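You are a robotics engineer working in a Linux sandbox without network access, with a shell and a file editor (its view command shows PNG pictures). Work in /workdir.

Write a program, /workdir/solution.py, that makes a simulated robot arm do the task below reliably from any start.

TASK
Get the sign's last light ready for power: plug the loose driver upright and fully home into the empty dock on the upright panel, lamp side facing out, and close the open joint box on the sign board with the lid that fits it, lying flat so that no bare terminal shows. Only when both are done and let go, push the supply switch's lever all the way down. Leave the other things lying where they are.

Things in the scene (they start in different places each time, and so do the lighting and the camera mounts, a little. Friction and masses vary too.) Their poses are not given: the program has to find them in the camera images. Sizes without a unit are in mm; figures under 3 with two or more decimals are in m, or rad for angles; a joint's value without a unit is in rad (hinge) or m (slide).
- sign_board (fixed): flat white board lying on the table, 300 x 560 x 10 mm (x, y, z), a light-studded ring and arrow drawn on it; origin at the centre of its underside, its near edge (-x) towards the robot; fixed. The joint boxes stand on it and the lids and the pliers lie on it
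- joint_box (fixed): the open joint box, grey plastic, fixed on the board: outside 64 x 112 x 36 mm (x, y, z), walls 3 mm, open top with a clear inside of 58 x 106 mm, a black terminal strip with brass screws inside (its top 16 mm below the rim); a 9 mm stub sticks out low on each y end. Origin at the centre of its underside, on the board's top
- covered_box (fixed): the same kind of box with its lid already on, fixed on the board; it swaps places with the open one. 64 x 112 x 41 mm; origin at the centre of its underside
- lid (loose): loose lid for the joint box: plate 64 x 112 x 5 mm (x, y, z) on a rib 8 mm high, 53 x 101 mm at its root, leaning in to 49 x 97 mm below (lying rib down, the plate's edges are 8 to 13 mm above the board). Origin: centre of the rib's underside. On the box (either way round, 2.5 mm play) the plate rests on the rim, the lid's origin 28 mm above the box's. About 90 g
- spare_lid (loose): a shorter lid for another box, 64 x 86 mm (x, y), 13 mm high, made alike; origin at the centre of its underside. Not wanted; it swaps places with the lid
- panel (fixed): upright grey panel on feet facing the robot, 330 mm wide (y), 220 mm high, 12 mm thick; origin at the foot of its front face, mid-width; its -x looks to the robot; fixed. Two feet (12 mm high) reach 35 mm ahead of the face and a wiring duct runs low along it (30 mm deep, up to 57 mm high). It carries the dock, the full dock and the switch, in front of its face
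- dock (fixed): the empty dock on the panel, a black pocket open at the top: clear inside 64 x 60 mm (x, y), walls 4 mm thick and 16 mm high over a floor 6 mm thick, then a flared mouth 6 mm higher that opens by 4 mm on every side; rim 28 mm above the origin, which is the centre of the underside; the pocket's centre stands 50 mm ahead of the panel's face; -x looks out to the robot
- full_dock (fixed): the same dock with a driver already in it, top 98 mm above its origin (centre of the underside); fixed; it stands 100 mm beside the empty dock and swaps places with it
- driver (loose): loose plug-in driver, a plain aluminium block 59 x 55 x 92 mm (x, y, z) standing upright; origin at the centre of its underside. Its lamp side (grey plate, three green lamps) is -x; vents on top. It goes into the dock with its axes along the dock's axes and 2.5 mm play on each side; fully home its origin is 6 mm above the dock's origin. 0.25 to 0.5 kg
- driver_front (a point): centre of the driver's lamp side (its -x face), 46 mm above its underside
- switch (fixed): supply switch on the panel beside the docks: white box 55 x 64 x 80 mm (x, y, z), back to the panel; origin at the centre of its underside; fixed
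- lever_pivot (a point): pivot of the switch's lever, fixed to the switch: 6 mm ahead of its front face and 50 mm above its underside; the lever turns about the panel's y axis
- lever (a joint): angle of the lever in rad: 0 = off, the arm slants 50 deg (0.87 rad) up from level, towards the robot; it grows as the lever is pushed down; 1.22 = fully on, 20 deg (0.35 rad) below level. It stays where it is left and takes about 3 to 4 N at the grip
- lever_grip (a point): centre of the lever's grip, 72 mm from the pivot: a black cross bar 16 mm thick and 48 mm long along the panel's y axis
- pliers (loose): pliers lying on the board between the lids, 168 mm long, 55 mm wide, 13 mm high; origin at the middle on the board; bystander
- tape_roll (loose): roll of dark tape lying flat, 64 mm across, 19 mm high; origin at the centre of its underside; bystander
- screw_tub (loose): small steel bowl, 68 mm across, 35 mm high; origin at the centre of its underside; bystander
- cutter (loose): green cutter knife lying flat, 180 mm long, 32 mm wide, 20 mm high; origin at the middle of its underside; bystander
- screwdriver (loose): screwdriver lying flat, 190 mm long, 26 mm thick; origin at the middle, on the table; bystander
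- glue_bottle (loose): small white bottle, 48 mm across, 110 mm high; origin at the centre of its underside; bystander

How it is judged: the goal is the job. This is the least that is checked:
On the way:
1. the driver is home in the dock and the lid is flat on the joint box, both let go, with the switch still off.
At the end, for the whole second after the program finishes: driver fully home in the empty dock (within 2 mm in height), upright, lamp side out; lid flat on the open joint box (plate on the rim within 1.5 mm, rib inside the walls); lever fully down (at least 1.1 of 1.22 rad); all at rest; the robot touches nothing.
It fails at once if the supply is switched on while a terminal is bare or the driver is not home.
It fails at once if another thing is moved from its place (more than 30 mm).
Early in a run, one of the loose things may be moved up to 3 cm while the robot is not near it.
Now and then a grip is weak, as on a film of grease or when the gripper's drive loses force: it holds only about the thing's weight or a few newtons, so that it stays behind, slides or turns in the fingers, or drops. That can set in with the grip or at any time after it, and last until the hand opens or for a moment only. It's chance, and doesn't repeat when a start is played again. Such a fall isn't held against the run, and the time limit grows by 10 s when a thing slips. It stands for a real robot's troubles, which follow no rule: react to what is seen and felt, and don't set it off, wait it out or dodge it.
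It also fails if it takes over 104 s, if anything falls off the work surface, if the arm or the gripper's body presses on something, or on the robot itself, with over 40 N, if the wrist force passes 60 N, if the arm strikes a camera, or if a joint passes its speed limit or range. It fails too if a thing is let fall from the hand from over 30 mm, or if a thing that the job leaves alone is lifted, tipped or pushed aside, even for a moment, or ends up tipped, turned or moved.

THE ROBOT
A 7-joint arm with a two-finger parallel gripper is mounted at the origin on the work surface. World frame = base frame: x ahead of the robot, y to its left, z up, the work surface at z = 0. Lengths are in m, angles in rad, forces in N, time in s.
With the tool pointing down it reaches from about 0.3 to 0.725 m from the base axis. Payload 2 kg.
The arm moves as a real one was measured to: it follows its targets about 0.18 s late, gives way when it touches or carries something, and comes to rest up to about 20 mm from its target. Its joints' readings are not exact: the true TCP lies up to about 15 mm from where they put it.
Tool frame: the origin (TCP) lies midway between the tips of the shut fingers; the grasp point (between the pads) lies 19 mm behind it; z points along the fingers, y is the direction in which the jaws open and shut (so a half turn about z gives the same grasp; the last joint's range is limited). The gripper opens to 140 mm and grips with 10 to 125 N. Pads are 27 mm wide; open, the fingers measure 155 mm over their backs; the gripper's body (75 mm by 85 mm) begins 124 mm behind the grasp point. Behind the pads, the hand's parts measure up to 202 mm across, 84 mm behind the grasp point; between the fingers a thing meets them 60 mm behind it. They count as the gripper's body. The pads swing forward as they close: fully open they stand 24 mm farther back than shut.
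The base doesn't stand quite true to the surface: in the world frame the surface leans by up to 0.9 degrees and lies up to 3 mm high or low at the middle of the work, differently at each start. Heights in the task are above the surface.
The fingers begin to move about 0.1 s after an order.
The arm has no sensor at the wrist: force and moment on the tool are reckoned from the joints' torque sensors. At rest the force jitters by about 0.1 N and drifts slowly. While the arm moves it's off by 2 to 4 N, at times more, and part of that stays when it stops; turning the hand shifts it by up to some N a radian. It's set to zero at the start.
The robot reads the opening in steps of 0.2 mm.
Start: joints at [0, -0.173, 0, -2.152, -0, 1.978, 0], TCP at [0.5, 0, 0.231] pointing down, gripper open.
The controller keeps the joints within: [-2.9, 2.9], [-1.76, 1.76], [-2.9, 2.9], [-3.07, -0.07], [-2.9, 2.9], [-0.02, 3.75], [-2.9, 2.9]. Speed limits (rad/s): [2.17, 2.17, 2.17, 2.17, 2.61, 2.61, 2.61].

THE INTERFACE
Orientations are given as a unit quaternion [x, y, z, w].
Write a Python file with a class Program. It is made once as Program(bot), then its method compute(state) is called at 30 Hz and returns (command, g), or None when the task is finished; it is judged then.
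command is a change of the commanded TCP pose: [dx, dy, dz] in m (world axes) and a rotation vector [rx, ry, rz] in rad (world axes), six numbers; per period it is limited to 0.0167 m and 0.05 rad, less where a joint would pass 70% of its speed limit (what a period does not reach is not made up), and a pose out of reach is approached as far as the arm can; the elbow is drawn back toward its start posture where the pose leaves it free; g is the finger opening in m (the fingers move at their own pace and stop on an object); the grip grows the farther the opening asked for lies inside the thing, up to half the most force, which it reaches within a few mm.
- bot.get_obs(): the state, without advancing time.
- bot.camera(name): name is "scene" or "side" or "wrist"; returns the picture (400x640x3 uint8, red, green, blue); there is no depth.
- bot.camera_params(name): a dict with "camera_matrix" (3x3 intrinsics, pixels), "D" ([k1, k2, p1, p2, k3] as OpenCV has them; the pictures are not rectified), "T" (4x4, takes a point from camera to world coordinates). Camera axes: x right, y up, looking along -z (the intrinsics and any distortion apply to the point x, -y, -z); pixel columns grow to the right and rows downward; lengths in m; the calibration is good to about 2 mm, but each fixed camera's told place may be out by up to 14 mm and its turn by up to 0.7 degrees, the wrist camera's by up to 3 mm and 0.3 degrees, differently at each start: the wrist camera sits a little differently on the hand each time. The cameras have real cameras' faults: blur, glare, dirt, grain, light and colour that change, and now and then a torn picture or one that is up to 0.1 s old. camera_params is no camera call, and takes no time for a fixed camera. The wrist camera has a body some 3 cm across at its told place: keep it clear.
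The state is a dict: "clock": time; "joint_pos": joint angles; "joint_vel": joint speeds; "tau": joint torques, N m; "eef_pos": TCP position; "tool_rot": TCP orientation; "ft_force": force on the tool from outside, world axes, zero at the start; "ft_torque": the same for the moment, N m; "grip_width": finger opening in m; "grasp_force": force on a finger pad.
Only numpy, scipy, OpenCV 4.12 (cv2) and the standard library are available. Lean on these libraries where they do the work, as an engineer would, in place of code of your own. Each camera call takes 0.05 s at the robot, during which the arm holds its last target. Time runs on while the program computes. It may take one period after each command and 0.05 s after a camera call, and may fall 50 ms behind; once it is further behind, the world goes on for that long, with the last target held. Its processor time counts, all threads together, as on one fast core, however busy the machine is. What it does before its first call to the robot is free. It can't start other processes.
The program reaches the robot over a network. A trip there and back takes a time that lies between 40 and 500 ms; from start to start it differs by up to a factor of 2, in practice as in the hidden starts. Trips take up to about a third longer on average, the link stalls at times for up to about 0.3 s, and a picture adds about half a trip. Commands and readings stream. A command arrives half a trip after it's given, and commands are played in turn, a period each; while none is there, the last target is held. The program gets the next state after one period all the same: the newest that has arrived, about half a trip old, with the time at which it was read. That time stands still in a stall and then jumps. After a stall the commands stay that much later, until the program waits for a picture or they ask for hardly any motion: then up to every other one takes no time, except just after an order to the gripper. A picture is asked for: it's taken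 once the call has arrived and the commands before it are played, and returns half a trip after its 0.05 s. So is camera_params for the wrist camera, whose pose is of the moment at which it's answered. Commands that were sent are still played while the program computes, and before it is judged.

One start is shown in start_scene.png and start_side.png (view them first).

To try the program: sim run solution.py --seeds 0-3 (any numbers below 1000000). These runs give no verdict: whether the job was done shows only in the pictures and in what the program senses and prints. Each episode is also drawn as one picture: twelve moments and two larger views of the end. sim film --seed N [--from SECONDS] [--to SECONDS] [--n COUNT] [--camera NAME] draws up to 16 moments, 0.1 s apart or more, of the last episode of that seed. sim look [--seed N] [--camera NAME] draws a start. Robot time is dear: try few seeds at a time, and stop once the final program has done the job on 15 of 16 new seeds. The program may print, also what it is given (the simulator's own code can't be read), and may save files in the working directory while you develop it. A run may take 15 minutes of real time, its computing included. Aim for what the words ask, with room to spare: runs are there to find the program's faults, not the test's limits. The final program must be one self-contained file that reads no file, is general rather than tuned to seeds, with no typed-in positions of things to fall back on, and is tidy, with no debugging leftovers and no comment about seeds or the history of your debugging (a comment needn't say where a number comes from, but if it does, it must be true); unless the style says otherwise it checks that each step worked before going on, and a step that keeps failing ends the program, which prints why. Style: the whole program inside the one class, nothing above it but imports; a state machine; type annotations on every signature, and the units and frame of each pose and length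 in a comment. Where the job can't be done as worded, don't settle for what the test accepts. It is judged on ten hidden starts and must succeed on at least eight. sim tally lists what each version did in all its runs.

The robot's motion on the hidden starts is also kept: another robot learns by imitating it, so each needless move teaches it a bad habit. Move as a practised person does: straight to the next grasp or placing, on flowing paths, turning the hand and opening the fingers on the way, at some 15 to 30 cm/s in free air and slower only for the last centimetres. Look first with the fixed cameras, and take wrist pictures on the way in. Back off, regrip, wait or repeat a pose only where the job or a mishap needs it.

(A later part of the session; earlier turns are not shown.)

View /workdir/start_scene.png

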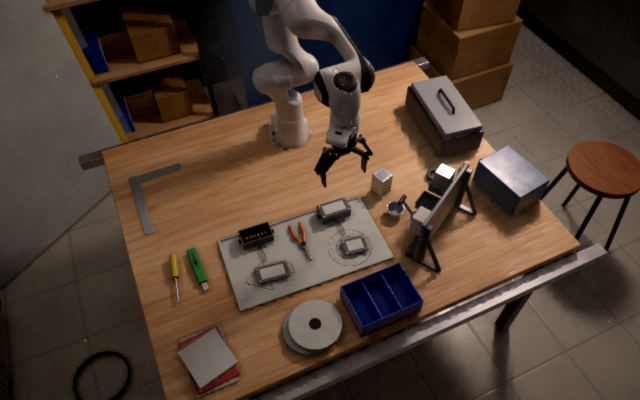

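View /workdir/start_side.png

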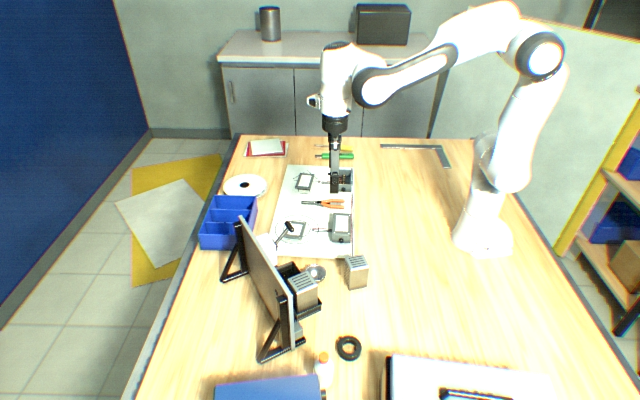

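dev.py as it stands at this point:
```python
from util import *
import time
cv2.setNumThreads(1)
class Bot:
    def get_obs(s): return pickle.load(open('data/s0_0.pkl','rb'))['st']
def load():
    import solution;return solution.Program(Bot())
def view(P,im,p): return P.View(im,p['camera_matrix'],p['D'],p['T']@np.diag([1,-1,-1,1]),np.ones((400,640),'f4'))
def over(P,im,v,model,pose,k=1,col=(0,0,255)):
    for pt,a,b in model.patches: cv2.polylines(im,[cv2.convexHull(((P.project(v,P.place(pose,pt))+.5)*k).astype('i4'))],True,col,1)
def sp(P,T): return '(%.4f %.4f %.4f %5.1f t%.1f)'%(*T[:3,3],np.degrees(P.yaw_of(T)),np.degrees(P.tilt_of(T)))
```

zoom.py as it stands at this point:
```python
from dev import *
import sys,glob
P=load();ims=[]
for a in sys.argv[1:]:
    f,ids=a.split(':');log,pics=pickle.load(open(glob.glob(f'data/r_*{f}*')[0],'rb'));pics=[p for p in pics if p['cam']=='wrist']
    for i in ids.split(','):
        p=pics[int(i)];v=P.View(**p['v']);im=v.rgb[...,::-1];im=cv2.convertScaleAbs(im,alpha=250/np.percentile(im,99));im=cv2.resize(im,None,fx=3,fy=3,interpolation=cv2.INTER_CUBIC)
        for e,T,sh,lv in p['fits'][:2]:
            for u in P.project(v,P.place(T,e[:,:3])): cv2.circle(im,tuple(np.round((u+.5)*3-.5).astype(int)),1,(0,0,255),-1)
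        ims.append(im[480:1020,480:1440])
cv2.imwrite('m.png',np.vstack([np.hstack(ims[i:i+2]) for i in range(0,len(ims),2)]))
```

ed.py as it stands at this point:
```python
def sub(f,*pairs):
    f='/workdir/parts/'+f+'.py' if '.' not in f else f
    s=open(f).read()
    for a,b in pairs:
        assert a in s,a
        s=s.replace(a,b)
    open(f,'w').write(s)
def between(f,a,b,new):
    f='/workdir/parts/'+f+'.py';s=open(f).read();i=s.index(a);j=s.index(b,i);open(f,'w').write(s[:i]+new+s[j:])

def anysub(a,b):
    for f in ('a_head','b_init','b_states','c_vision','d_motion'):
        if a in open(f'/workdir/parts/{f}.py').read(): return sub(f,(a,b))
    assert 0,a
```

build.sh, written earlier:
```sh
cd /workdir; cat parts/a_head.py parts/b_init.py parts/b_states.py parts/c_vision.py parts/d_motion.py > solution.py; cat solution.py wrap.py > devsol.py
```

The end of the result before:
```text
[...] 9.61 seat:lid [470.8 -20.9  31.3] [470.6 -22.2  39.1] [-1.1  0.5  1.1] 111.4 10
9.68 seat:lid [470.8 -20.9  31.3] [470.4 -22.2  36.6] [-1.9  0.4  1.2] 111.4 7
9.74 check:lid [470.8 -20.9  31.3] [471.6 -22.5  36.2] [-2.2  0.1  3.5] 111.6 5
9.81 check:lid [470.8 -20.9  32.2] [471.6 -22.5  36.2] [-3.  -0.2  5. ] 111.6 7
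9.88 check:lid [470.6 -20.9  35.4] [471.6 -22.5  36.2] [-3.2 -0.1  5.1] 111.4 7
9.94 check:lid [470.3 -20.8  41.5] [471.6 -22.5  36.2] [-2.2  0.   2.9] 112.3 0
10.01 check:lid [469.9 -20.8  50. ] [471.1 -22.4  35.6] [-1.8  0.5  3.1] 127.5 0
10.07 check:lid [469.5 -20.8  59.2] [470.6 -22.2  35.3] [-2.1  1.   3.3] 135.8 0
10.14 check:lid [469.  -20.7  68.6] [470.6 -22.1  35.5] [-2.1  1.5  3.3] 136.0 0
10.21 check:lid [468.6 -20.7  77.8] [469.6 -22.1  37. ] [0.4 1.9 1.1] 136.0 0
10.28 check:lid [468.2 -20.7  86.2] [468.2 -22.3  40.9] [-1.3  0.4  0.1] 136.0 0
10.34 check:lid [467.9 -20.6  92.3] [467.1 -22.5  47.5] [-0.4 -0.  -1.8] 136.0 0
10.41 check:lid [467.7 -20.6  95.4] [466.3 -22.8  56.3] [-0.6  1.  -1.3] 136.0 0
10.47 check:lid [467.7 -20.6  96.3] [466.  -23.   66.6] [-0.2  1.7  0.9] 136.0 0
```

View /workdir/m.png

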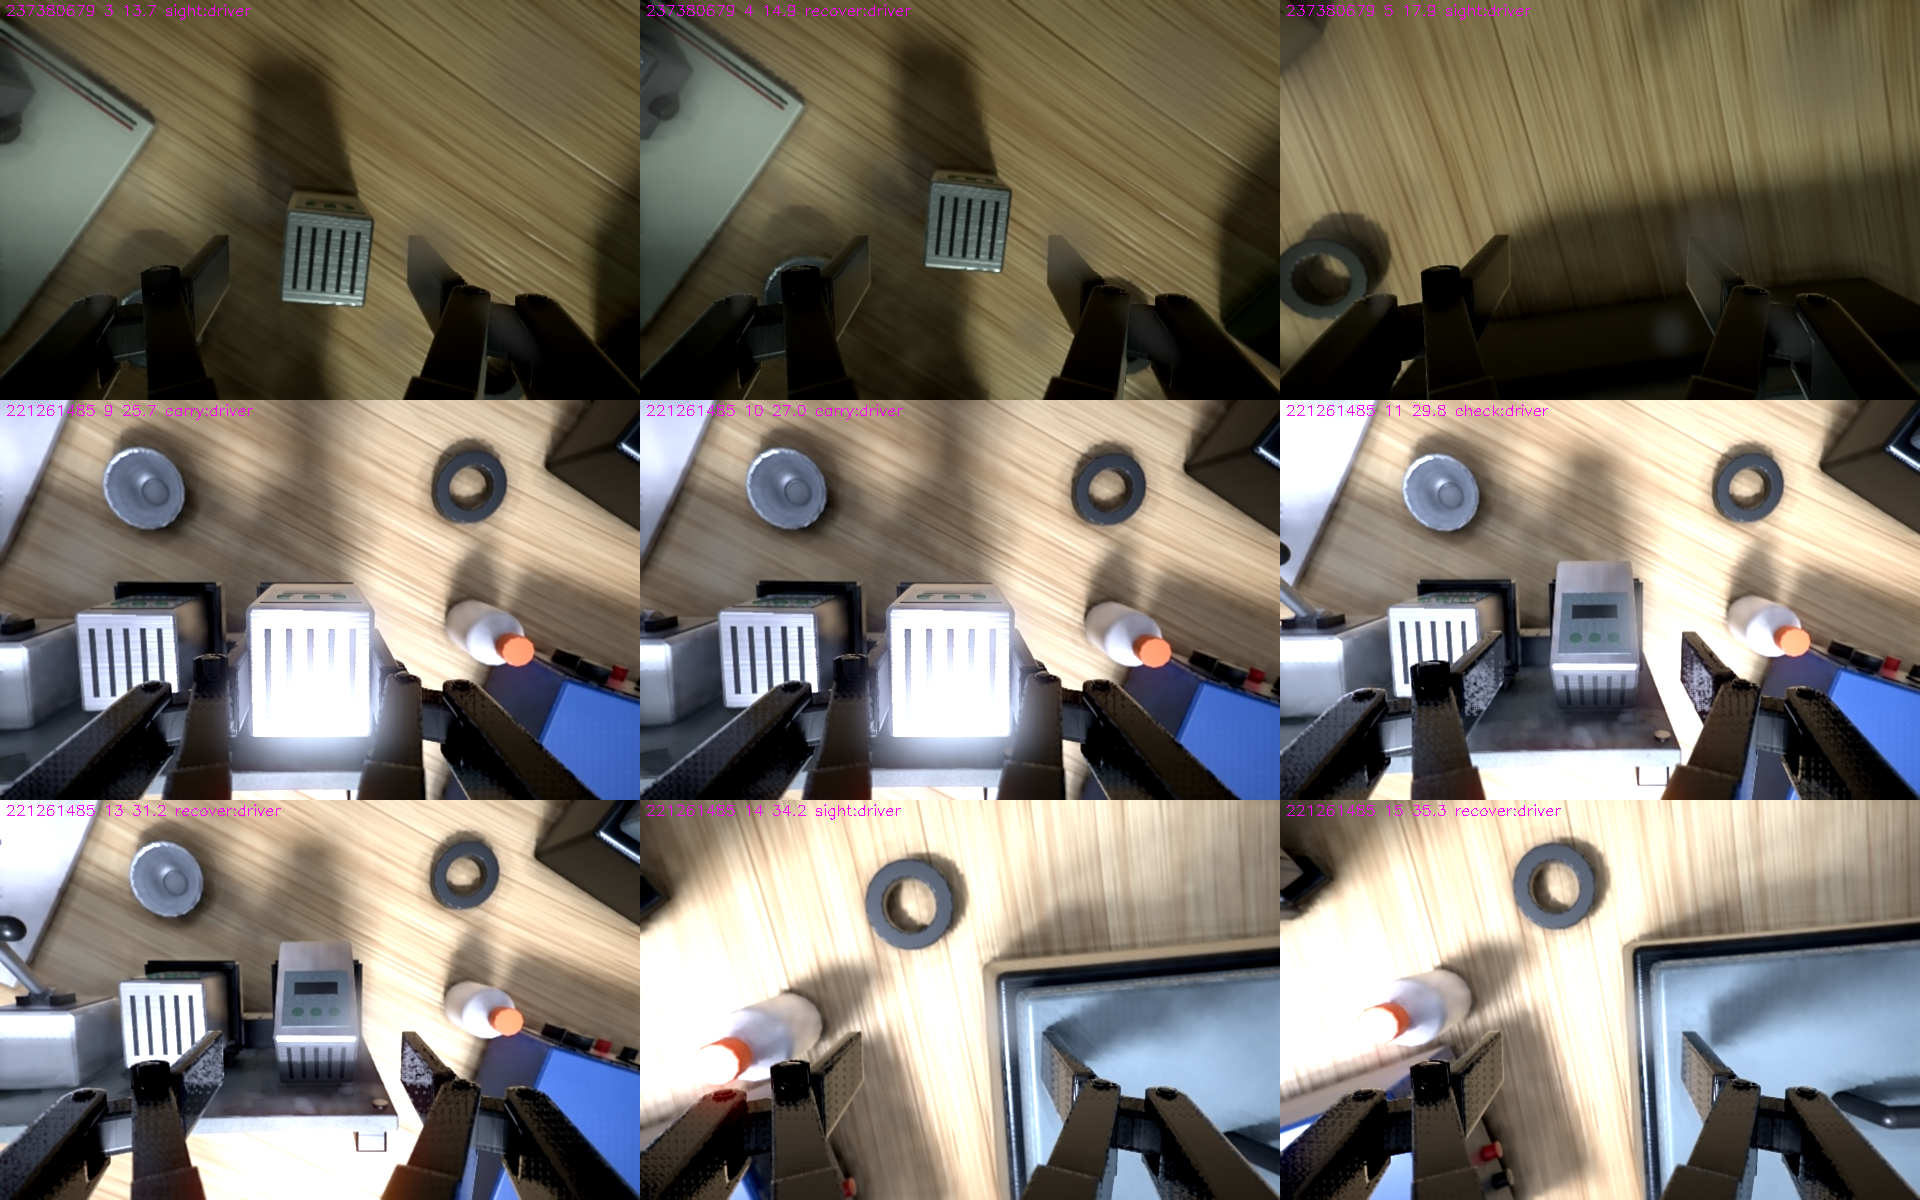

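```bash
cd /workdir && cat > c8.py <<'E'
from dev import *
import glob
P=load();np.set_printoptions(linewidth=220,suppress=True)
for f,ids in (('237380679',(3,4)),('221261485',(9,))):
  log,pics=pickle.load(open(glob.glob(f'data/r_*{f}*')[0],'rb'));pics=[p for p in pics if p['cam']=='wrist']
  for i in ids:
    p=pics[i];v=P.View(**p['v']);h=p['hand']
    for e,T,sh,lv in p['fits'][:3]: print(f,i,'%.2f'%sh,((np.linalg.inv(h)@T)[:3,3]*1e3).round(1),np.degrees(P.yaw_of(np.linalg.inv(h)@T)).round(1))
  p=pics[ids[0]];v=P.View(**p['v']);h=p['hand']
  if f[1]=='3':
    for z in (-.008,0,.008):
      g=P.pose(*h[:2,3],z,P.yaw_of(h));T,s=P.search(v,P.driver.model,g,.07,np.radians(np.arange(-30,31,5)),.0012);print(z,s,((np.linalg.inv(h)@T)[:3,3]*1e3).round(1),np.degrees(P.yaw_of(np.linalg.inv(h)@T)).round(1))
      for G in (0,2.5,3.5):
        P.GRAIN=G;r,sh=P.fit(v,P.driver.model,T,(.003,.003));print('   ',G,sh,((np.linalg.inv(h)@r)[:3,3]*1e3).round(1),P.miscounted_slots(v,r))
E
python3 c8.py; python3 zoom.py 237380679:3,4
```

View /workdir/m.png

```text
237380679 3 0.50 [  16.     4.2 -131.1] -5.5
237380679 4 0.70 [   1.3    4.6 -153.1] -5.8
-0.008 0.6431883573532104 [  20.2   13.8 -143.2] -5.0
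    0 0.4 [  17.1   13.4 -132.3] -1
    2.5 0.4 [  17.1   13.4 -132.3] -1
    3.5 0.4 [  17.1   13.4 -132.3] -1
0 0.7036961913108826 [  17.     4.5 -135.1] -5.0
    0 0.5 [  16.     4.2 -131.1] 0
    2.5 0.5 [  16.     4.2 -131.1] 0
    3.5 0.5 [  16.     4.2 -131.1] 0
0.008 0.7422425150871277 [  15.4    4.1 -127.1] -5.0
    0 0.5 [  16.     4.2 -131.2] 0
    2.5 0.5 [  16.     4.2 -131.2] 0
    3.5 0.5 [  16.     4.2 -131.2] 0
221261485 9 0.50 [ -1.9  -0.1 -50.4] -0.1
221261485 9 0.50 [ -1.9  -0.1 -50.4] -0.1
221261485 9 0.50 [ -1.9  -0.1 -50.4] -0.1
```

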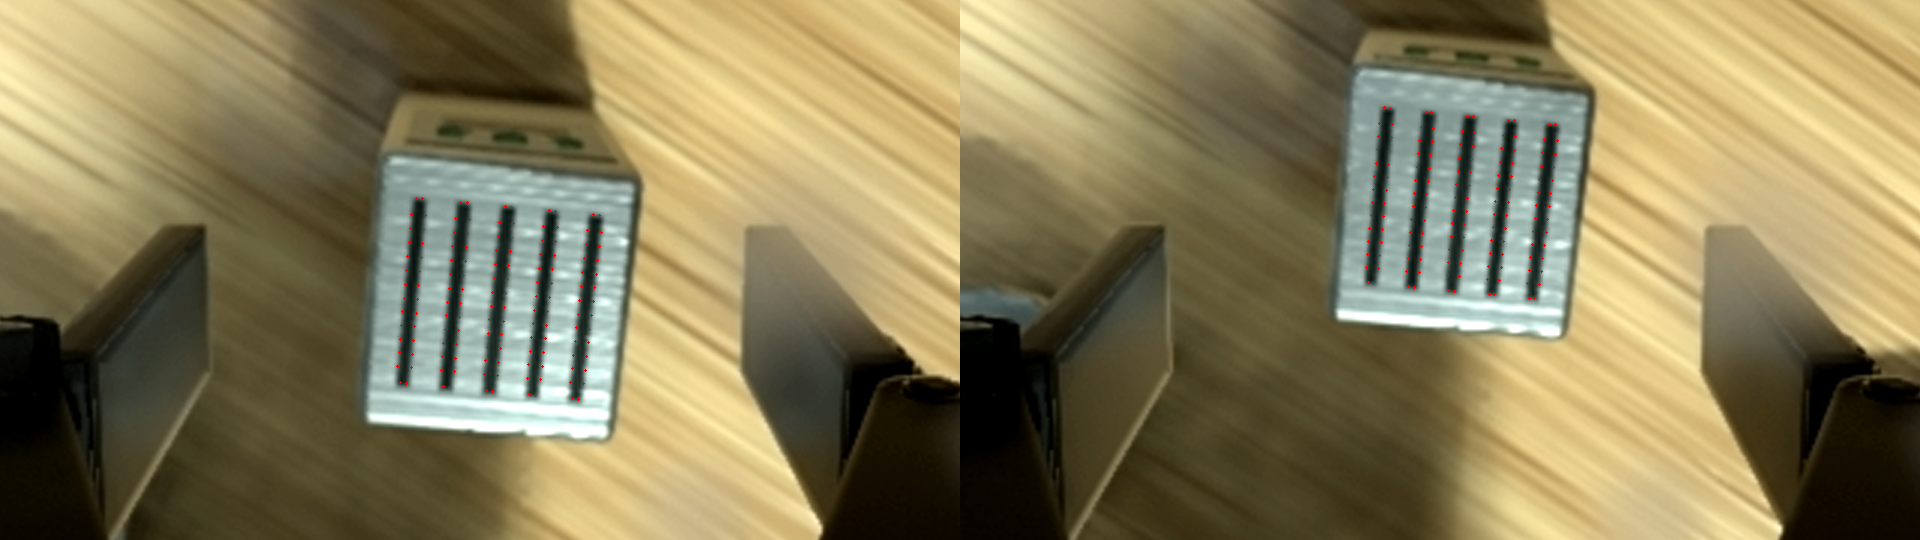

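```bash
cd /workdir && cat > c9.py <<'E'
from dev import *
import glob,os
P=load()
def offs(v,T,e):
    g=cv2.GaussianBlur(v.rgb.astype('f4').mean(2),(0,0),.7);o=np.arange(-2,2.01,.05)/1000
    pts=e[:,None,:3]+o[None,:,None]*e[:,None,3:];px=P.project(v,P.place(T,pts));pr=P.sample(g,px).mean(0);d=np.gradient(pr);d=np.convolve(d,np.hanning(15),'same');return o[d.argmax()]*1e3
R={}
for fn in sorted(glob.glob('data/r_*'),key=os.path.getmtime):
    log,pics=pickle.load(open(fn,'rb'))
    for p in pics:
        if p['cam']!='wrist' or ('651167' in fn and p['t']>15) or ('261485' in fn and p['t']>28): continue
        v=P.View(**p['v'])
        for e,T,sh,lv in p['fits']:
            if len(e)==160 and sh>=.5:
                o=[offs(v,T,e[(e[:,3:]==d).all(1)]) for d in ((0,-1,0),(0,1,0),(-1,0,0),(1,0,0))]
                k=p['name'][:5]+(' nb' if abs((np.linalg.inv(p['hand'])@T)[1,3])>.05 else '')
                R.setdefault(k,[]).append([(o[0]+o[1])/2,(o[2]+o[3])/2,(o[3]-o[2])/2,sh,v.rgb.mean()])
for k,r in R.items():
    r=np.array(r);print(k,len(r),'width,len,shift,share: mean',r.mean(0).round(2),'sd',r.std(0).round(2))
    if k=='sight': print(r.round(2))
E
python3 c9.py
```

```text
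sight 17 width,len,shift,share: mean [ -0.16   0.06   0.04   0.97 133.19] sd [ 0.13  0.25  0.21  0.12 42.51]
[[ -0.05   0.18  -0.02   1.    62.01]
 [ -0.15   0.15   0.     1.   158.54]
 [ -0.47  -0.32   0.03   1.   205.99]
 [ -0.1    0.15   0.05   1.   107.63]
 [ -0.1    0.03  -0.13   1.   168.23]
 [ -0.15   0.13  -0.03   1.   115.16]
 [ -0.12   0.1    0.05   1.   151.22]
 [ -0.07   0.13  -0.08   1.    56.53]
 [ -0.17  -0.02  -0.03   1.   155.11]
 [ -0.17   0.    -0.05   1.   162.34]
 [ -0.07   0.     0.     1.   156.92]
 [ -0.4   -0.27   0.03   1.   148.6 ]
 [ -0.17  -0.05   0.     1.   160.24]
 [ -0.17   0.05   0.     1.   149.01]
 [ -0.4   -0.27   0.08   1.   161.77]
 [  0.     0.85   0.85   0.5   69.84]
 [  0.     0.18  -0.02   1.    75.18]]
carry 28 width,len,shift,share: mean [ -0.06  -0.08  -0.09   0.76 127.78] sd [ 0.07  0.38  0.32  0.24 27.16]
carry nb 15 width,len,shift,share: mean [ -0.03   0.12  -0.     0.97 130.02] sd [ 0.15  0.17  0.4   0.07 36.95]
check nb 5 width,len,shift,share: mean [ -0.5   -0.2    0.32   0.82 156.66] sd [ 0.35  0.43  0.11  0.22 46.48]
recov 4 width,len,shift,share: mean [ -0.52  -0.31   0.08   0.92 169.88] sd [ 0.32  0.54  0.27  0.13 58.59]
check 11 width,len,shift,share: mean [ -0.24   0.02   0.01   0.98 132.1 ] sd [ 0.22  0.22  0.04  0.06 28.18]
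```

```bash
cd /workdir && cat > c10.py <<'E'
from dev import *
import glob,os
P=load();np.set_printoptions(linewidth=220,suppress=True)
for fn in sorted(glob.glob('data/r_*'),key=os.path.getmtime)[8:]:
    log,pics=pickle.load(open(fn,'rb'))
    for p in pics:
        if p['cam']!='wrist' or p['name'] not in('sight:driver','recover:driver') or not p['fits'] or p['fits'][-1][2]<.45: continue
        v=P.View(**p['v']);T=P.upright(p['fits'][-1][1]);o=[]
        for l in (.003,.01,.03,.1):
            r,s=P.fit(v,P.driver.model,T,(.003,l));o.append('%.2f z%5.1f p%5.1f |'%(s,r[2,3]*1e3,np.degrees(P.twist(T,r)[3:]@T[:3,1])))
        print(fn[-10:],p['name'][:5],*o,'speed',np.abs(p['st']['joint_vel']).max().round(3),'hand tilt',np.degrees(p['hand'][:2,2]).round(1))
E
python3 c10.py; sim film --seed 18 --from 11 --to 14 --n 4 --camera side
```

```text
470797.pkl sight 1.00 z  2.0 p -0.4 | 1.00 z  1.4 p -2.1 | 1.00 z  1.0 p -3.6 | 1.00 z  1.0 p -3.8 | speed 0.014 hand tilt [ 0.  -0.3]
890095.pkl sight 1.00 z  9.0 p -0.3 | 1.00 z  8.5 p -1.5 | 1.00 z  8.3 p -1.9 | 1.00 z  8.3 p -2.1 | speed 0.065 hand tilt [ 0.  -0.3]
890746.pkl sight 1.00 z  9.4 p -0.4 | 1.00 z  8.5 p -2.3 | 1.00 z  8.0 p -3.8 | 1.00 z  7.9 p -4.1 | speed 0.012 hand tilt [ 0.  -0.3]
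890321.pkl sight 1.00 z  4.6 p -0.3 | 1.00 z  4.1 p -1.6 | 1.00 z  3.7 p -2.7 | 1.00 z  3.5 p -3.1 | speed 0.004 hand tilt [-0.  -0.2]
979433.pkl sight 1.00 z  0.6 p -0.3 | 1.00 z  0.2 p -1.5 | 1.00 z -0.1 p -2.4 | 1.00 z -0.1 p -2.5 | speed 0.11 hand tilt [-0.  -0.3]
936917.pkl sight 1.00 z -2.6 p -0.2 | 1.00 z -2.8 p -1.3 | 1.00 z -3.1 p -2.5 | 1.00 z -3.2 p -2.4 | speed 0.006 hand tilt [-0.1 -0.2]
886113.pkl sight 1.00 z  8.1 p -0.3 | 1.00 z  7.5 p -1.2 | 1.00 z  7.2 p -2.1 | 1.00 z  7.1 p -2.3 | speed 0.009 hand tilt [ 0.1 -0.1]
886295.pkl sight 1.00 z  2.3 p -0.1 | 1.00 z  2.0 p -0.7 | 1.00 z  1.9 p -1.1 | 1.00 z  1.8 p -1.2 | speed 0.003 hand tilt [-0.  -0.1]
032831.pkl sight 1.00 z  6.5 p -0.2 | 1.00 z  6.3 p -0.9 | 1.00 z  6.0 p -1.5 | 1.00 z  6.0 p -1.4 | speed 0.008 hand tilt [-0.  -0.3]
651167.pkl sight 1.00 z  0.2 p -0.2 | 1.00 z -0.1 p -1.2 | 1.00 z -0.4 p -1.9 | 1.00 z -0.5 p -2.1 | speed 0.01 hand tilt [ 0.1 -0.2]
314100.pkl sight 1.00 z  5.2 p -0.3 | 1.00 z  4.7 p -1.4 | 1.00 z  4.4 p -2.2 | 1.00 z  4.3 p -2.4 | speed 0.1 hand tilt [-0.1 -0.1]
261485.pkl sight 1.00 z  4.8 p -0.2 | 1.00 z  4.4 p -0.9 | 1.00 z  4.1 p -1.6 | 1.00 z  4.0 p -1.8 | speed 0.005 hand tilt [ 0.1 -0.2]
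380679.pkl sight 0.50 z  4.0 p -0.1 | 0.70 z  4.1 p -1.2 | 1.00 z  4.7 p -5.8 | 1.00 z  5.3 p -8.9 | speed 0.022 hand tilt [-0.1 -0.1]
380679.pkl recov 0.70 z  2.8 p -0.1 | 0.80 z  3.1 p -1.5 | 1.00 z  3.3 p -5.4 | 1.00 z  3.4 p -7.4 | speed 0.048 hand tilt [ 0.2 -0.1]
384124.pkl sight 1.00 z  8.9 p -0.4 | 1.00 z  8.3 p -1.6 | 1.00 z  8.1 p -2.6 | 1.00 z  8.1 p -2.9 | speed 0.019 hand tilt [-0.  -0.2]
picture: /workdir/pics/part_4_18.png
```

```bash
cd /workdir && cat > e8.py <<'E'
from ed import *
anysub("cell=0.0012, share=0.6,","cell=0.0012, share=0.45,")
anysub("self.outline(20.15, 1.4,","self.outline(20.3, 1.4,")
anysub("grip=self.pose(z=-0.006)","grip=self.pose(z=-0.005)")
anysub('''turns: np.ndarray, strictness: float = 0.0) -> np.ndarray | None:
        """The pose of a lid or driver: the best fit found within `reach` and the turns of the guesses."""
        best, best_share = None, job.share + strictness
''','''turns: np.ndarray, strict: bool = False) -> np.ndarray | None:
        """The pose of a lid or driver within `reach` and the turns of the guesses, the likeliest guess first."""
        best, needed = None, 0.68 if strict else job.share
''')
anysub('''                if share > best_share:
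                    best, best_share = pose, share
                if best_share > job.share + 0.2:
                    return best
''','''                if share > needed:
                    best, needed = pose, share + 0.1
                    if share > 0.75:
                        return best
''')
anysub("5)), 0.11)","5)), strict=True)")
anysub("6)), 0.11)","6)), strict=True)")
anysub('''            return self.on_table(place, 0.73) and not self.by_panel(place) and all(self.gap(place, other) > 0.05 for other in self.vacant)
''','''            near = job.pose is None or self.gap(place, job.pose) < 0.2
            new = all(self.gap(place, other) > 0.05 for other in self.vacant)
            return near and new and self.on_table(place, 0.73) and not self.by_panel(place)
''')
anysub('''        job.pose = self.leaning(view, self.find_again(view))
        if job.pose is None:
            job.pose = self.scan_for(job, [self.fixed_view("scene"), self.fixed_view("side")])
        if job.pose is None or (self.by_panel(job.pose) and job.pose[2, 3] < self.DOCK_Z):
''','''        pose = self.leaning(view, self.find_again(view))
        if pose is None:
            pose = self.scan_for(job, [self.fixed_view("scene"), self.fixed_view("side")])
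        if pose is None or (self.by_panel(pose) and pose[2, 3] < self.DOCK_Z - 0.01):
''')
anysub('''        return "check" if self.seated(job.pose) else "sight"''','''        job.pose = pose
        return "check" if self.seated(pose) else "sight"''')
E
python3 e8.py; sh build.sh;  OMP_NUM_THREADS=1 python3 reg2.py | grep -E "data|<<<|NONE" | grep -v "seat:driver 5/5.*dev \[0\.[0-9 ] *0\." | grep -B1 -E "<<<|NONE"
```

```text
data/r_156651167.pkl
  held:driver NONE
--
data/r_198314100.pkl
  held:lid NONE
data/r_219768819.pkl
  held:driver 5/5 [ -1.2  -0.  -48.6  26.8  -0.2  -0.4] dev [ 0.5 18.2  1.3  0.2] sh 0.28 <<<<
--
data/r_220017237.pkl
  held:lid 4/5 [-2.  -0.9  1.5 -1.8  3.1 -0.3] dev [ 5.   2.7 11.3  0. ] sh 0.00 <<<<
--
data/r_220471582.pkl
  held:lid 3/5 [-2.  -0.   1.9 -1.6  2.2 -0.2] dev [0. 0. 0. 0.] sh 0.00 <<<<
data/r_220890095.pkl
  held:driver 5/5 [  0.1   0.1 -49.1  26.1  -0.2   0.2] dev [0.  9.2 0.  0. ] sh 0.16 <<<<
--
data/r_221261485.pkl
  check:driver 2/5 [  38.1    0.6 -140.5   25.9    0.1    0.1] dev [0.  0.  0.1 0. ] sh 0.10 <<<<
```

```bash
cd /workdir && sed -n 1,400p solution.py
```

```bash
cd /workdir && mk(){ (cat devsol.py; echo "FAULTS=$2"; cat fault.py) > $1; }; mk fa.py "{'carry:driver':(2,16)}"; sim run fa.py --seeds 18 | grep -v rebase
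```

```text
import itertools
from collections.abc import Callable, Generator, Iterable, Sequence
from dataclasses import dataclass, replace
from typing import Any

import cv2
import numpy as np
from scipy import fft
from scipy.optimize import least_squares, lsq_linear
from scipy.spatial.transform import Rotation


class Program:
    """Close the joint box, dock the driver, then throw the supply switch.

    Lengths are in m, angles in rad, forces in N and times in s, unless a
    comment says mm or px. A pose is a 4x4 matrix, in the world frame unless a
    comment names another. The "hand" frame is the tool frame turned half a turn
    about its x axis: its origin is the TCP, z points up the arm, the jaws move
    along y and the wrist camera sits on its -x side.

    The program is a state machine. Each state is a generator that yields one
    command per period and returns the name of the next state.
    """

    Steps = Generator[tuple[np.ndarray, float], None, Any]

    @dataclass
    class View:
        """One picture with its calibration."""

        rgb: np.ndarray
        matrix: np.ndarray  # intrinsics, px
        distortion: np.ndarray
        pose: np.ndarray  # camera in the world, OpenCV's camera axes
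        clear: np.ndarray  # 1 where nothing on the hand hides the scene

    @dataclass
    class Model:
        """What a thing looks like, in its own frame."""

        level: float  # height of the plane in which it is searched for
        cue: str  # what is compared: "brightness", "warmth" of colour, or "groove" for thin dark lines
        # Convex patches in drawing order: corners, and the cue's value (NaN where there is no telling).
        patches: list[tuple[np.ndarray, float]]
        # Edge samples, one per row: point (3), direction to the brighter side (3).
        edges: np.ndarray | None = None

    @dataclass
    class Job:
        """A loose thing that has to be put into its seat."""

        name: str
        model: "Program.Model"
        body: np.ndarray  # corners, own frame
        width: float  # between the pads
        squeeze: float  # how far inside it the jaws are sent; squeezed hard, a slipping lid would shoot out
        opening: float  # of the jaws, to take it and to let it go
        weight: float
        grip: np.ndarray  # hand in the thing's frame when it is gripped
        peek: np.ndarray  # hand in the thing's frame for the picture before gripping
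        standoff: np.ndarray  # thing in the seat's frame for the picture before seating
        lift: float  # straight up before it is carried
        depth: float  # how far it goes into its seat
        cell: float  # spacing of the search grid in wrist pictures
        share: float  # least share of its edges that a fit has to find
        lean: tuple[float, float]  # how far a fit is free to lean it about x and y; the vents hardly show a lean
        ground: float  # world height of what it lies on
        pose: np.ndarray | None = None  # where it was last seen lying
        seat: np.ndarray | None = None  # where it belongs
        held: np.ndarray | None = None  # in the hand's frame, while it is held

    PERIOD = 1 / 30
    FAST, NEAR, SLOW = 0.25, 0.14, 0.045  # m/s: free air, closing in, last centimetres
    TURN_RATE = 1.0  # rad/s
    BLEND = 11  # periods over which corners, starts and stops are rounded off
    PRESS = 0.006  # how far past its seat a thing is pushed, for the arm gives way
    BUMP = 16.0  # a change of force that stops a move
    ATTEMPTS = 4  # failures of one step that end the program

    # The arm: modified Denavit-Hartenberg rows (a, d, alpha), and the flange and TCP beyond the last joint.
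    LINKS = ((0, 0.333, 0), (0, 0, -np.pi / 2), (0, 0.316, np.pi / 2), (0.0825, 0, np.pi / 2),
             (-0.0825, 0.384, -np.pi / 2), (0, 0, np.pi / 2), (0.088, 0, np.pi / 2))
    FLANGE, TCP = 0.107, 0.351
    # How it follows its targets, fitted to recorded free moves.
    JOINT_STIFFNESS = np.diag([58.0, 44, 73, 37, 51, 37, 15])  # N m/rad
    FLANGE_STIFFNESS = np.diag([490.0] * 3 + [13.8] * 3)  # N/m, N m/rad
    FRICTION = 0.9 * np.array([0.37, 1.39, 0.48, 1.26, 1.13, 0.72, 0.5])  # N m
    SAG_TORQUE = np.array([0, 0.69, 0, -0.47, 0, -0.59, 0])  # N m
    SAG_FORCE = 4.5
    ELBOW_PULL = 0.021  # share of the third joint's angle taken back per period
    ARM_LAG = 0.24  # from command to reading, besides the network

    # The panel, in its own frame.
    DOCK_X, DOCKS_Y, DOCK_Z = -0.05, 0.065, 0.095  # midway between the two docks' origins
    DOCK_SPACING = 0.1
    PIVOT = (-0.066, -0.085, 0.138)
    LEVER_ARM, LEVER_OFF, LEVER_ON, BAR_RADIUS = 0.072, 0.87, -0.35, 0.008  # angles are up from level
    BOARD_TOP = 0.01
    GRAIN = 3.5  # grey levels per px; fainter edges may be the picture's grain
    VENT_PITCH = 0.055 / 6
    CAMERA_SLACK = 0.024  # how far the two fixed cameras may disagree
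    FLIP = np.diag([1.0, -1, -1, 1])  # half turn about x: tool to hand, camera to OpenCV's camera

    def __init__(self, bot: Any) -> None:
        self.bot = bot
        self.lid = self.Job(
            name="lid", model=self.lid_model(0), body=self.block((-32, 32), (-56, 56), (8, 13)),
            width=0.112, squeeze=0.0025, opening=0.136, weight=0.9, grip=self.pose(z=-0.005),
            peek=self.pose(z=0.055), standoff=self.pose(x=0.07, z=0.035), lift=0.025, depth=0.008,
            cell=0.002, share=0.53, lean=(0.003, 0.012), ground=self.BOARD_TOP)
        self.driver = self.Job(
            name="driver", model=self.vent_model(), body=self.block((-29.5, 29.5), (-27.5, 27.5), (0, 92)),
            width=0.055, squeeze=0.012, opening=0.09, weight=3.7, grip=self.pose(z=0.05),
            peek=self.pose(x=-0.015, z=0.135), standoff=self.pose(x=-0.014, z=0.07), lift=0.05, depth=0.022,
            cell=0.0012, share=0.45, lean=(0.003, 0.003), ground=0.0)
        self.job = self.lid
        self.board, self.panel = np.eye(4), np.eye(4)
        self.side = 1  # 1 if the empty dock is left of the full one, else -1
        self.rough: dict[str, np.ndarray] = {}  # poses as the scene camera has them
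        self.vacant: list[np.ndarray] = []  # places where a closer look found nothing
        self.failures: dict[str, int] = {}

        self.state: dict[str, Any] = bot.get_obs()
        self.goal = self.hand()  # where the hand is meant to be
        self.sent = self.hand()  # where the arm has been told to put it
        self.trail = [self.goal]  # the goals of the latest periods
        self.bias = np.zeros(6)  # learned offset of the command, world axes
        self.drag = np.zeros(7)  # which way each joint is being pulled, -1 to 1
        self.load = 0.0
        self.free = np.zeros(3)  # the force reading while nothing is touched
        self.jaws = 0.14
        self.lag = 0  # periods from a command to its reading
        self.wrist: dict[str, np.ndarray] = {}  # calibration, with "T" in the hand's frame
        self.aligned = False  # whether "T" has been checked against the fingertips
        self.steps = self.run()

    def compute(self, state: dict[str, Any]) -> tuple[np.ndarray, float] | None:
        self.state = state
        return next(self.steps, None)

    # -------------------------------------------------------------------- states

    def run(self) -> Steps:
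        states = {"survey": self.survey, "sight": self.sight, "grasp": self.grasp, "carry": self.carry,
                  "seat": self.seat, "check": self.check, "recover": self.recover, "switch": self.switch}
        name = "survey"
        while name in states:
            name = yield from states[name]()
        print("Done: the box is closed, the driver is home and the supply is on." if name == "done" else "Gave up.")

    def retry(self, trouble: str, state: str) -> str:
        """Report a failed step; returns the state that deals with it, unless it keeps failing."""
        self.failures[trouble] = self.failures.get(trouble, 0) + 1
        print(f"{self.state['clock']:.1f} s: {trouble} ({self.failures[trouble]} of {self.ATTEMPTS})")
        return state if self.failures[trouble] < self.ATTEMPTS else "failed"

    def survey(self) -> Steps:
        """Find everything roughly with the two fixed cameras."""
        scene, side = self.fixed_view("scene"), self.fixed_view("side")
        before = self.state["clock"]
        self.wrist = dict(self.bot.camera_params("wrist"))
        self.state = self.bot.get_obs()
        self.wrist["T"] = np.linalg.inv(self.hand()) @ self.wrist["T"] @ self.FLIP
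        self.lag = round((np.clip(self.state["clock"] - before, 0.04, 0.5) + self.ARM_LAG) / self.PERIOD)
        missing = self.find_layout(scene, side)
        if missing:
            yield from self.hold(3)
            return self.retry(f"the fixed cameras do not show the {missing}", "survey")
        return "sight"

    def sight(self) -> Steps:
        """Go to just above the thing and find it exactly with the wrist camera."""
        job = self.job
        self.jaws = job.opening
        peek = job.pose @ job.peek
        legs = [(peek, self.FAST)]
        if self.by_panel(self.goal) and self.goal[2, 3] > peek[2, 3]:  # stay high until clear of the docks
            legs.insert(0, (self.pose(z=self.goal[2, 3] - peek[2, 3]) @ peek, self.FAST))
        if not (yield from self.travel(legs)):
            return self.retry(f"the hand is blocked on its way to the {job.name}", "recover")
        view = yield from self.look()
        if job is self.lid and not self.aligned:
            self.align_camera(view)
        pose = self.locate(view, job, [job.pose], 0.07, np.radians(np.arange(-30, 31, 5)))
        if pose is None:
            self.vacant.append(job.pose)
            return self.retry(f"the {job.name} is not where it was seen", "recover")
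        if job.name in self.rough:
            job.pose, job.ground = pose, pose[2, 3]
            self.correct_seat(pose, self.rough.pop(job.name))
        else:  # after a mishap it may not lie flat
            job.pose = self.leaning(view, pose)
        return "grasp"

    def grasp(self) -> Steps:
        """Lower the open jaws round the thing and close them."""
        job = self.job
        target = job.pose @ job.grip
        clear = job.model.level - job.grip[2, 3] - self.setback(job.opening) + 0.01
        legs = [(target @ self.pose(z=max(clear, 0.022)), self.NEAR), (target @ self.pose(z=0.012), self.NEAR), (target, self.SLOW)]
        if not (yield from self.travel(legs)) or not (yield from self.arrive(0.0018, 0.005)):
            return self.retry(f"the hand is blocked on its way to the {job.name}", "recover")
        for self.jaws in np.linspace(job.opening, job.width - job.squeeze, round((job.opening - job.width) / 0.004) + 2):  # gently
            yield self.command(self.goal, learn=False)
        yield from self.hold(self.lag + 20, lambda: self.state["grasp_force"] > 10 and self.gripping(), learn=False)
        if not self.gripping():
            job.grip = self.pose(z=-0.002) @ job.grip  # deeper next time
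            return self.retry(f"the jaws have missed the {job.name}", "recover")
        x, _, z = (np.linalg.inv(self.hand()) @ job.pose)[:3, 3]
        job.held, self.load = self.pose(x=x, z=z), job.weight  # the pads centre and square it
        return "carry"

    def carry(self) -> Steps:
        """Bring the thing to just before its seat and measure both in one picture."""
        job = self.job
        standoff = job.seat @ job.standoff @ job.grip
        if self.gap(self.goal, job.seat) < 0.09:  # another go
            legs = [(self.pose(z=standoff[2, 3] - self.goal[2, 3]) @ self.goal, self.NEAR)]
        else:
            legs = [(self.pose(z=job.lift) @ self.goal, self.NEAR)]
            if job is self.driver:  # come in from the front, clear of the docks
                legs.append((standoff @ self.pose(x=-0.06, z=-0.02), self.FAST))
        legs.append((standoff, self.FAST))
        arrived = yield from self.travel(legs)
        if not self.gripping():
            job.pose = self.pose(*self.hand()[:2, 3], job.ground)
            return self.retry(f"the {job.name} has slipped out of the hand", "recover")
        if not arrived:
            return self.retry(f"the {job.name} has bumped into something", "carry")
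        view = yield from self.look()
        unseen = f"the {job.name} cannot be made out in the hand"
        if not self.measure_held(view) and unseen not in self.failures:  # after a second look, trust the grasp
            return self.retry(unseen, "carry")
        if job is self.driver and self.lamp_green(view, self.hand() @ job.held) < 0.05:
            return self.retry("the driver's lamps are not seen to face out", "carry")
        self.hide(view, self.place(self.hand() @ job.held, job.body))
        seat = self.measure_box(view) if job is self.lid else self.measure_dock(view)
        if seat is None:
            job.standoff = self.pose(z=0.025) @ job.standoff  # the hand hides less from higher up
            return self.retry(f"the {job.name}'s seat cannot be made out", "carry")
        job.seat = seat
        return "seat"

    def seat(self) -> Steps:
        """Lower the thing into its seat, and let go once it is felt to be down."""
        job = self.job
        target = job.seat @ np.linalg.inv(job.held)

        def above(height: float) -> np.ndarray:
            return self.pose(z=height) @ target

        legs = [(above(job.depth + 0.018), self.NEAR), (above(-self.PRESS), self.SLOW)]
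        yield from self.travel(legs, touch=target[2, 3] + job.depth + 0.002)
        yield from self.hold(self.lag + 2, learn=False)
        if not self.gripping():
            job.pose = job.seat
            return self.retry(f"the {job.name} has slipped out of the hand", "check")
        if self.hand()[2, 3] - target[2, 3] > 0.011:
            return self.retry(f"the {job.name} has caught on the rim", "carry")
        return "check"

    def check(self) -> Steps:
        """Let go, draw back and see that the thing lies in its seat."""
        job = self.job
        job.held, self.load, self.jaws = None, 0.0, job.opening
        yield from self.travel([(job.seat @ job.peek, self.NEAR)], guarded=False)
        for _ in range(2):
            view = yield from self.look()
            pose = self.leaning(view, self.locate(view, job, [job.seat], 0.008, np.radians([-3, 0, 3])))
            if pose is not None and self.seated(pose):
                break
        else:
            job.pose = job.seat
            return self.retry(f"the {job.name} does not lie in its seat", "recover")
        if job is self.lid:
            self.rough["driver"] = self.search(self.fixed_view("scene"), self.driver_model(), self.rough["driver"], 0.04,
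                                               np.radians(np.arange(-12, 13, 4)), 0.003)[0]  # it may have been moved
            self.driver.pose = self.pose(*(job.seat - self.rough["box"])[:2, 3]) @ self.rough["driver"]
            self.job = self.driver
            return "sight"
        return "switch"

    def recover(self) -> Steps:
        """Open the jaws, rise, and look round for a thing that was missed, lost or badly placed."""
        job = self.job
        job.held, self.load, self.jaws = None, 0.0, job.opening
        height = max((job.pose @ job.peek)[2, 3] + 0.02, self.goal[2, 3])
        vantage = self.pose(*job.pose[:2, 3], height, self.yaw_of(self.goal))
        yield from self.travel([(self.pose(z=height - self.goal[2, 3]) @ self.goal, self.NEAR), (vantage, self.FAST)], guarded=False)
        view = yield from self.look()
        pose = self.leaning(view, self.find_again(view))
        if pose is None:
            pose = self.scan_for(job, [self.fixed_view("scene"), self.fixed_view("side")])
        if pose is None or (self.by_panel(pose) and pose[2, 3] < self.DOCK_Z - 0.01):
            print(f"The {job.name} is not to be seen the right way up where the hand can reach it.")
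            return "failed"
        job.pose = pose
        return "check" if self.seated(pose) else "sight"

    def switch(self) -> Steps:
        """Push the lever down along its arc with the tips of the shut fingers."""
        self.jaws = 0.0

        def on_bar(angle: float, height: float = 0.0) -> np.ndarray:
            return self.panel @ self.pose(*self.PIVOT) @ self.pose(
                x=-self.LEVER_ARM * np.cos(angle), z=self.LEVER_ARM * np.sin(angle) + self.BAR_RADIUS + height)

        legs = [(on_bar(self.LEVER_OFF, 0.035), self.FAST), (on_bar(self.LEVER_OFF, 0.015), self.NEAR)]
        legs += [(on_bar(angle), 0.08) for angle in np.linspace(self.LEVER_OFF, self.LEVER_ON, 8)]
        for beyond in (0.017, 0.025, 0.033):  # press on until the stop pushes back harder than the lever's friction
            legs.append((on_bar(self.LEVER_ON, -beyond), self.SLOW))
            yield from self.travel(legs, touch=on_bar(self.LEVER_OFF, 0.01)[2, 3])
            yield from self.hold(self.lag + 2, learn=False)
            legs, stopped = [], self.state["ft_force"][2] - self.free[2] > 6.0
            if stopped:
                break
        down = stopped and self.hand()[2, 3] < on_bar(self.LEVER_ON, 0.012)[2, 3]
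        clear = on_bar(self.LEVER_ON, 0.045) if down else self.pose(z=0.15) @ on_bar(self.LEVER_ON)
        yield from self.travel([(clear, self.NEAR)], guarded=False)
        yield from self.hold(6)
        return "done" if down else self.retry("the lever was not felt to reach its stop", "switch")

    # -------------------------------------------------------------- measurements

    def find_layout(self, scene: View, side: View) -> str | None:
        """Set the rough poses of all that matters; returns the name of what is not found."""
        self.board, score = self.search(scene, self.board_model(), self.pose(x=0.5), 0.36, np.radians(np.arange(-12, 13, 6)), 0.012)
        if score < 0.45:
            return "board"
        panel = self.scan_panel(scene, side)
        if panel is None:
            return "panel"
        self.panel = panel
        self.rough = {"lid": self.scan_for(self.lid, [scene]), "driver": self.scan_for(self.driver, [scene, side]),
                      "box": self.scan_board(scene, self.box_model(), np.zeros(1))}
        for name, pose in self.rough.items():
            if pose is None:
                return name
        self.lid.pose, self.lid.seat = self.rough["lid"], self.rough["box"] @ self.pose(z=0.028)
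        self.driver.seat = self.panel @ self.dock(self.side)
        return None

    def scan_for(self, job: Job, views: Sequence[View]) -> np.ndarray | None:
        """The rough pose of the lid on the board or the driver on the table; the first view is the scene camera's."""
        if job is self.lid:
            return self.scan_board(views[0], self.lid_model(margin=10), np.radians(np.arange(-90, 90, 15)))

        def allowed(place: np.ndarray) -> bool:
            near = job.pose is None or self.gap(place, job.pose) < 0.2
            new = all(self.gap(place, other) > 0.05 for other in self.vacant)
            return near and new and self.on_table(place, 0.73) and not self.by_panel(place)

        model = self.driver_model()
        poses = self.scan(views, model, self.arc(0.5, 4), 0.18, np.radians([-30, 0, 30]), 0.007, allowed)
        pose, score = self.climb(views[0], model, poses[0], 0.003) if poses else (None, 0.0)
        return pose if score > 0.45 else None

    def scan_board(self, scene: View, model: Model, turns: np.ndarray) -> np.ndarray | None:
        """The rough pose of a thing on the board."""
        halves = [self.board @ self.pose(y=y, z=self.BOARD_TOP) for y in (-0.13, 0.13)]
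        poses = self.scan([scene], model, halves, 0.13, turns, 0.004, self.on_board)
        pose, score = self.climb(scene, model, poses[0], 0.003) if poses else (None, 0.0)
        return pose if score > 0.58 else None

    def scan_panel(self, scene: View, side: View) -> np.ndarray | None:
        """The rough pose of the panel; also settles which dock is empty."""
        options, turns = [], np.radians(np.arange(-15, 16, 3))
        for sign in (1, -1):
            model = self.panel_model(sign)
            for pose in self.scan([scene], model, self.arc(0.7, 11), 0.08, turns[1::2], 0.008, lambda pose: self.on_table(pose, 0.8)):
                radial = self.pose(*pose[:3, 3], np.arctan2(pose[1, 3], pose[0, 3]))
                pose, score = self.climb(scene, model, self.search(scene, model, radial, 0.06, turns, 0.006)[0], 0.004)
                score += self.search(side, model, pose, 0.04, np.radians([-2, 0, 2]), 0.005)[1]
                options.append((score, sign, pose))
                if score > 1.05:
                    break
        score, self.side, pose = max(options, key=lambda option: option[0], default=(0.0, 1, None))
        return pose if score > 0.9 else None

    def arc(self, radius: float, count: int) -> list[np.ndarray]:
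        """Poses on an arc in front of the robot, with their x axes pointing away from the base."""
        return [self.pose(yaw=bearing) @ self.pose(x=radius) for bearing in np.radians(np.linspace(-48, 48, count))]

    def on_board(self, pose: np.ndarray) -> bool:
        return bool(np.all(np.abs((np.linalg.inv(self.board) @ pose)[:2, 3]) < (0.15, 0.28)))

    def on_table(self, pose: np.ndarray, radius: float) -> bool:
        """Whether a pose is off the board and within a radius of the base."""
        return bool(np.hypot(*pose[:2, 3]) < radius) and not self.on_board(pose)

    def by_panel(self, pose: np.ndarray) -> bool:
        """Whether the hand, going down at this place, would meet the panel, the docks or the lever."""
        x, y = (np.linalg.inv(self.panel) @ pose)[:2, 3]
        return bool(abs(y) < 0.24 and x > (-0.18 if abs(y - self.PIVOT[1]) < 0.1 else -0.13))

    def correct_seat(self, exact: np.ndarray, rough: np.ndarray) -> None:
        """Take the scene camera's error at the loose thing out of the rough pose of its seat."""
        job, error = self.job, (exact - rough)[:3, 3]
        place = job.seat[:3, 3] + error
```

```text
seed 18: ran (32.21 s, 0.54 s of it while the program computed)
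  peaks (forces smoothed over 0.04 s; joint_speed as a share of its limit): {'wrist_N': 13.43, 'joint_speed': 0.49}
  printed:
    LOG data/r_262593931.pkl
    lag 12 lid (620.0 -302.0 10.0 y6.0 t0.0) box (480.0 -14.0 38.0 y-2.0 t0.0) drv (424.6 239.8 0.0 y22.0 t0.0) dock (630.5 293.9 101.0 y29.3 t0.0) -1
       camera [ 1.4 -1.   1.7]
      3.8 sight:lid fit n224 (611.0 -319.5 16.8 y5.2 t1.0) sh 0.77 inhand (-16.4 -13.9 -47.9 y-0.5 t1.7) 
       close Fz max 0.8 w 110.9 f 19 err [-0.1  1.4 -0.5]
      7.8 carry:lid fit n224 (546.7 -22.6 80.7 y-1.5 t0.3) sh 0.82 inhand (0.7 -0.0 5.2 y0.2 t1.1) 
      7.8 carry:lid fit n276 (467.3 -27.6 16.2 y-3.2 t1.1) sh 0.61 inhand (-77.5 -7.3 -60.5 y-1.4 t2.0) 
       seat end err mm [-0.9  0.3  0.5] F [-3.   1.1  7.7] grip 33
       entry err [-1.5  0.6  9.8] [ 0.3 -0.2  0.2]
     11.3 check:lid fit n224 (465.6 -28.6 43.8 y-3.4 t2.4) sh 0.70 inhand (-4.2 0.1 -60.3 y-0.1 t0.8) 
     11.3 check:lid fit n224 (465.6 -28.6 43.8 y-3.4 t2.2) sh 0.69 inhand (-4.2 0.1 -60.3 y-0.2 t0.6) 
     11.3 check:lid fit n76 (465.8 -28.6 41.8 y-3.4 t0.9) sh 1.00 inhand (-4.0 0.1 -62.3 y-0.1 t0.7) 
       seated True (-0.9 -1.4 -2.4 y-0.2 t0.3)
     13.8 sight:driver fit n160 (412.8 260.0 4.5 y27.4 t0.2) sh 0.70 inhand (16.2 4.0 -130.7 y-5.4 t0.1) lamp 0.16
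       close Fz max 2.4 w 54.5 f 27 err [-0.1  0.3  0.3]
    FAULT loosen carry:driver 15.6667
    16.5 s: the driver has slipped out of the hand (1 of 4)
     17.7 recover:driver fit n160 (414.9 257.4 4.2 y26.6 t0.2) sh 1.00 inhand (-5.5 -1.2 -158.2 y-1.7 t0.3) lamp 0.12
       seated False (-188.5 74.8 -101.2 y-2.7 t0.2)
     18.9 sight:driver fit n160 (415.6 258.5 6.6 y26.7 t0.4) sh 0.80 inhand (16.7 2.1 -132.6 y0.2 t0.2) lamp 0.17
       close Fz max 2.0 w 54.3 f 26 err [-0.8 -0.1 -0.5]
     23.0 carry:driver fit n160 (604.5 277.0 169.6 y28.5 t0.3) sh 1.00 inhand (0.3 0.0 -51.1 y-0.1 t0.3) lamp 0.17
     23.0 carry:driver fit n160 (570.3 369.6 101.2 y29.0 t0.1) sh 1.00 inhand (14.6 98.0 -119.2 y0.4 t0.3) lamp 0.05
       seat end err mm [ 0.5 -0.1  2.9] F [-0.6 -1.3  5.5] grip 60
       entry err [-0.7  0.3 22.8] [-0.2  0.7 -0.3]
     26.6 check:driver fit n160 (619.7 281.4 105.5 y28.3 t0.1) sh 1.00 inhand (15.3 -1.6 -138.1 y-0.5 t0.2) lamp 0.13
       seated True (0.3 -1.0 2.2 y-0.7 t0.1)
       switch end err mm [-73.2  -1.9 -19.8] F [-3.9 -1.6 11.5] grip 0
    Done: the box is closed, the driver is home and the supply is on.
seed 18 drawn, picture: /workdir/pics/film_37_18.png
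1 run
```

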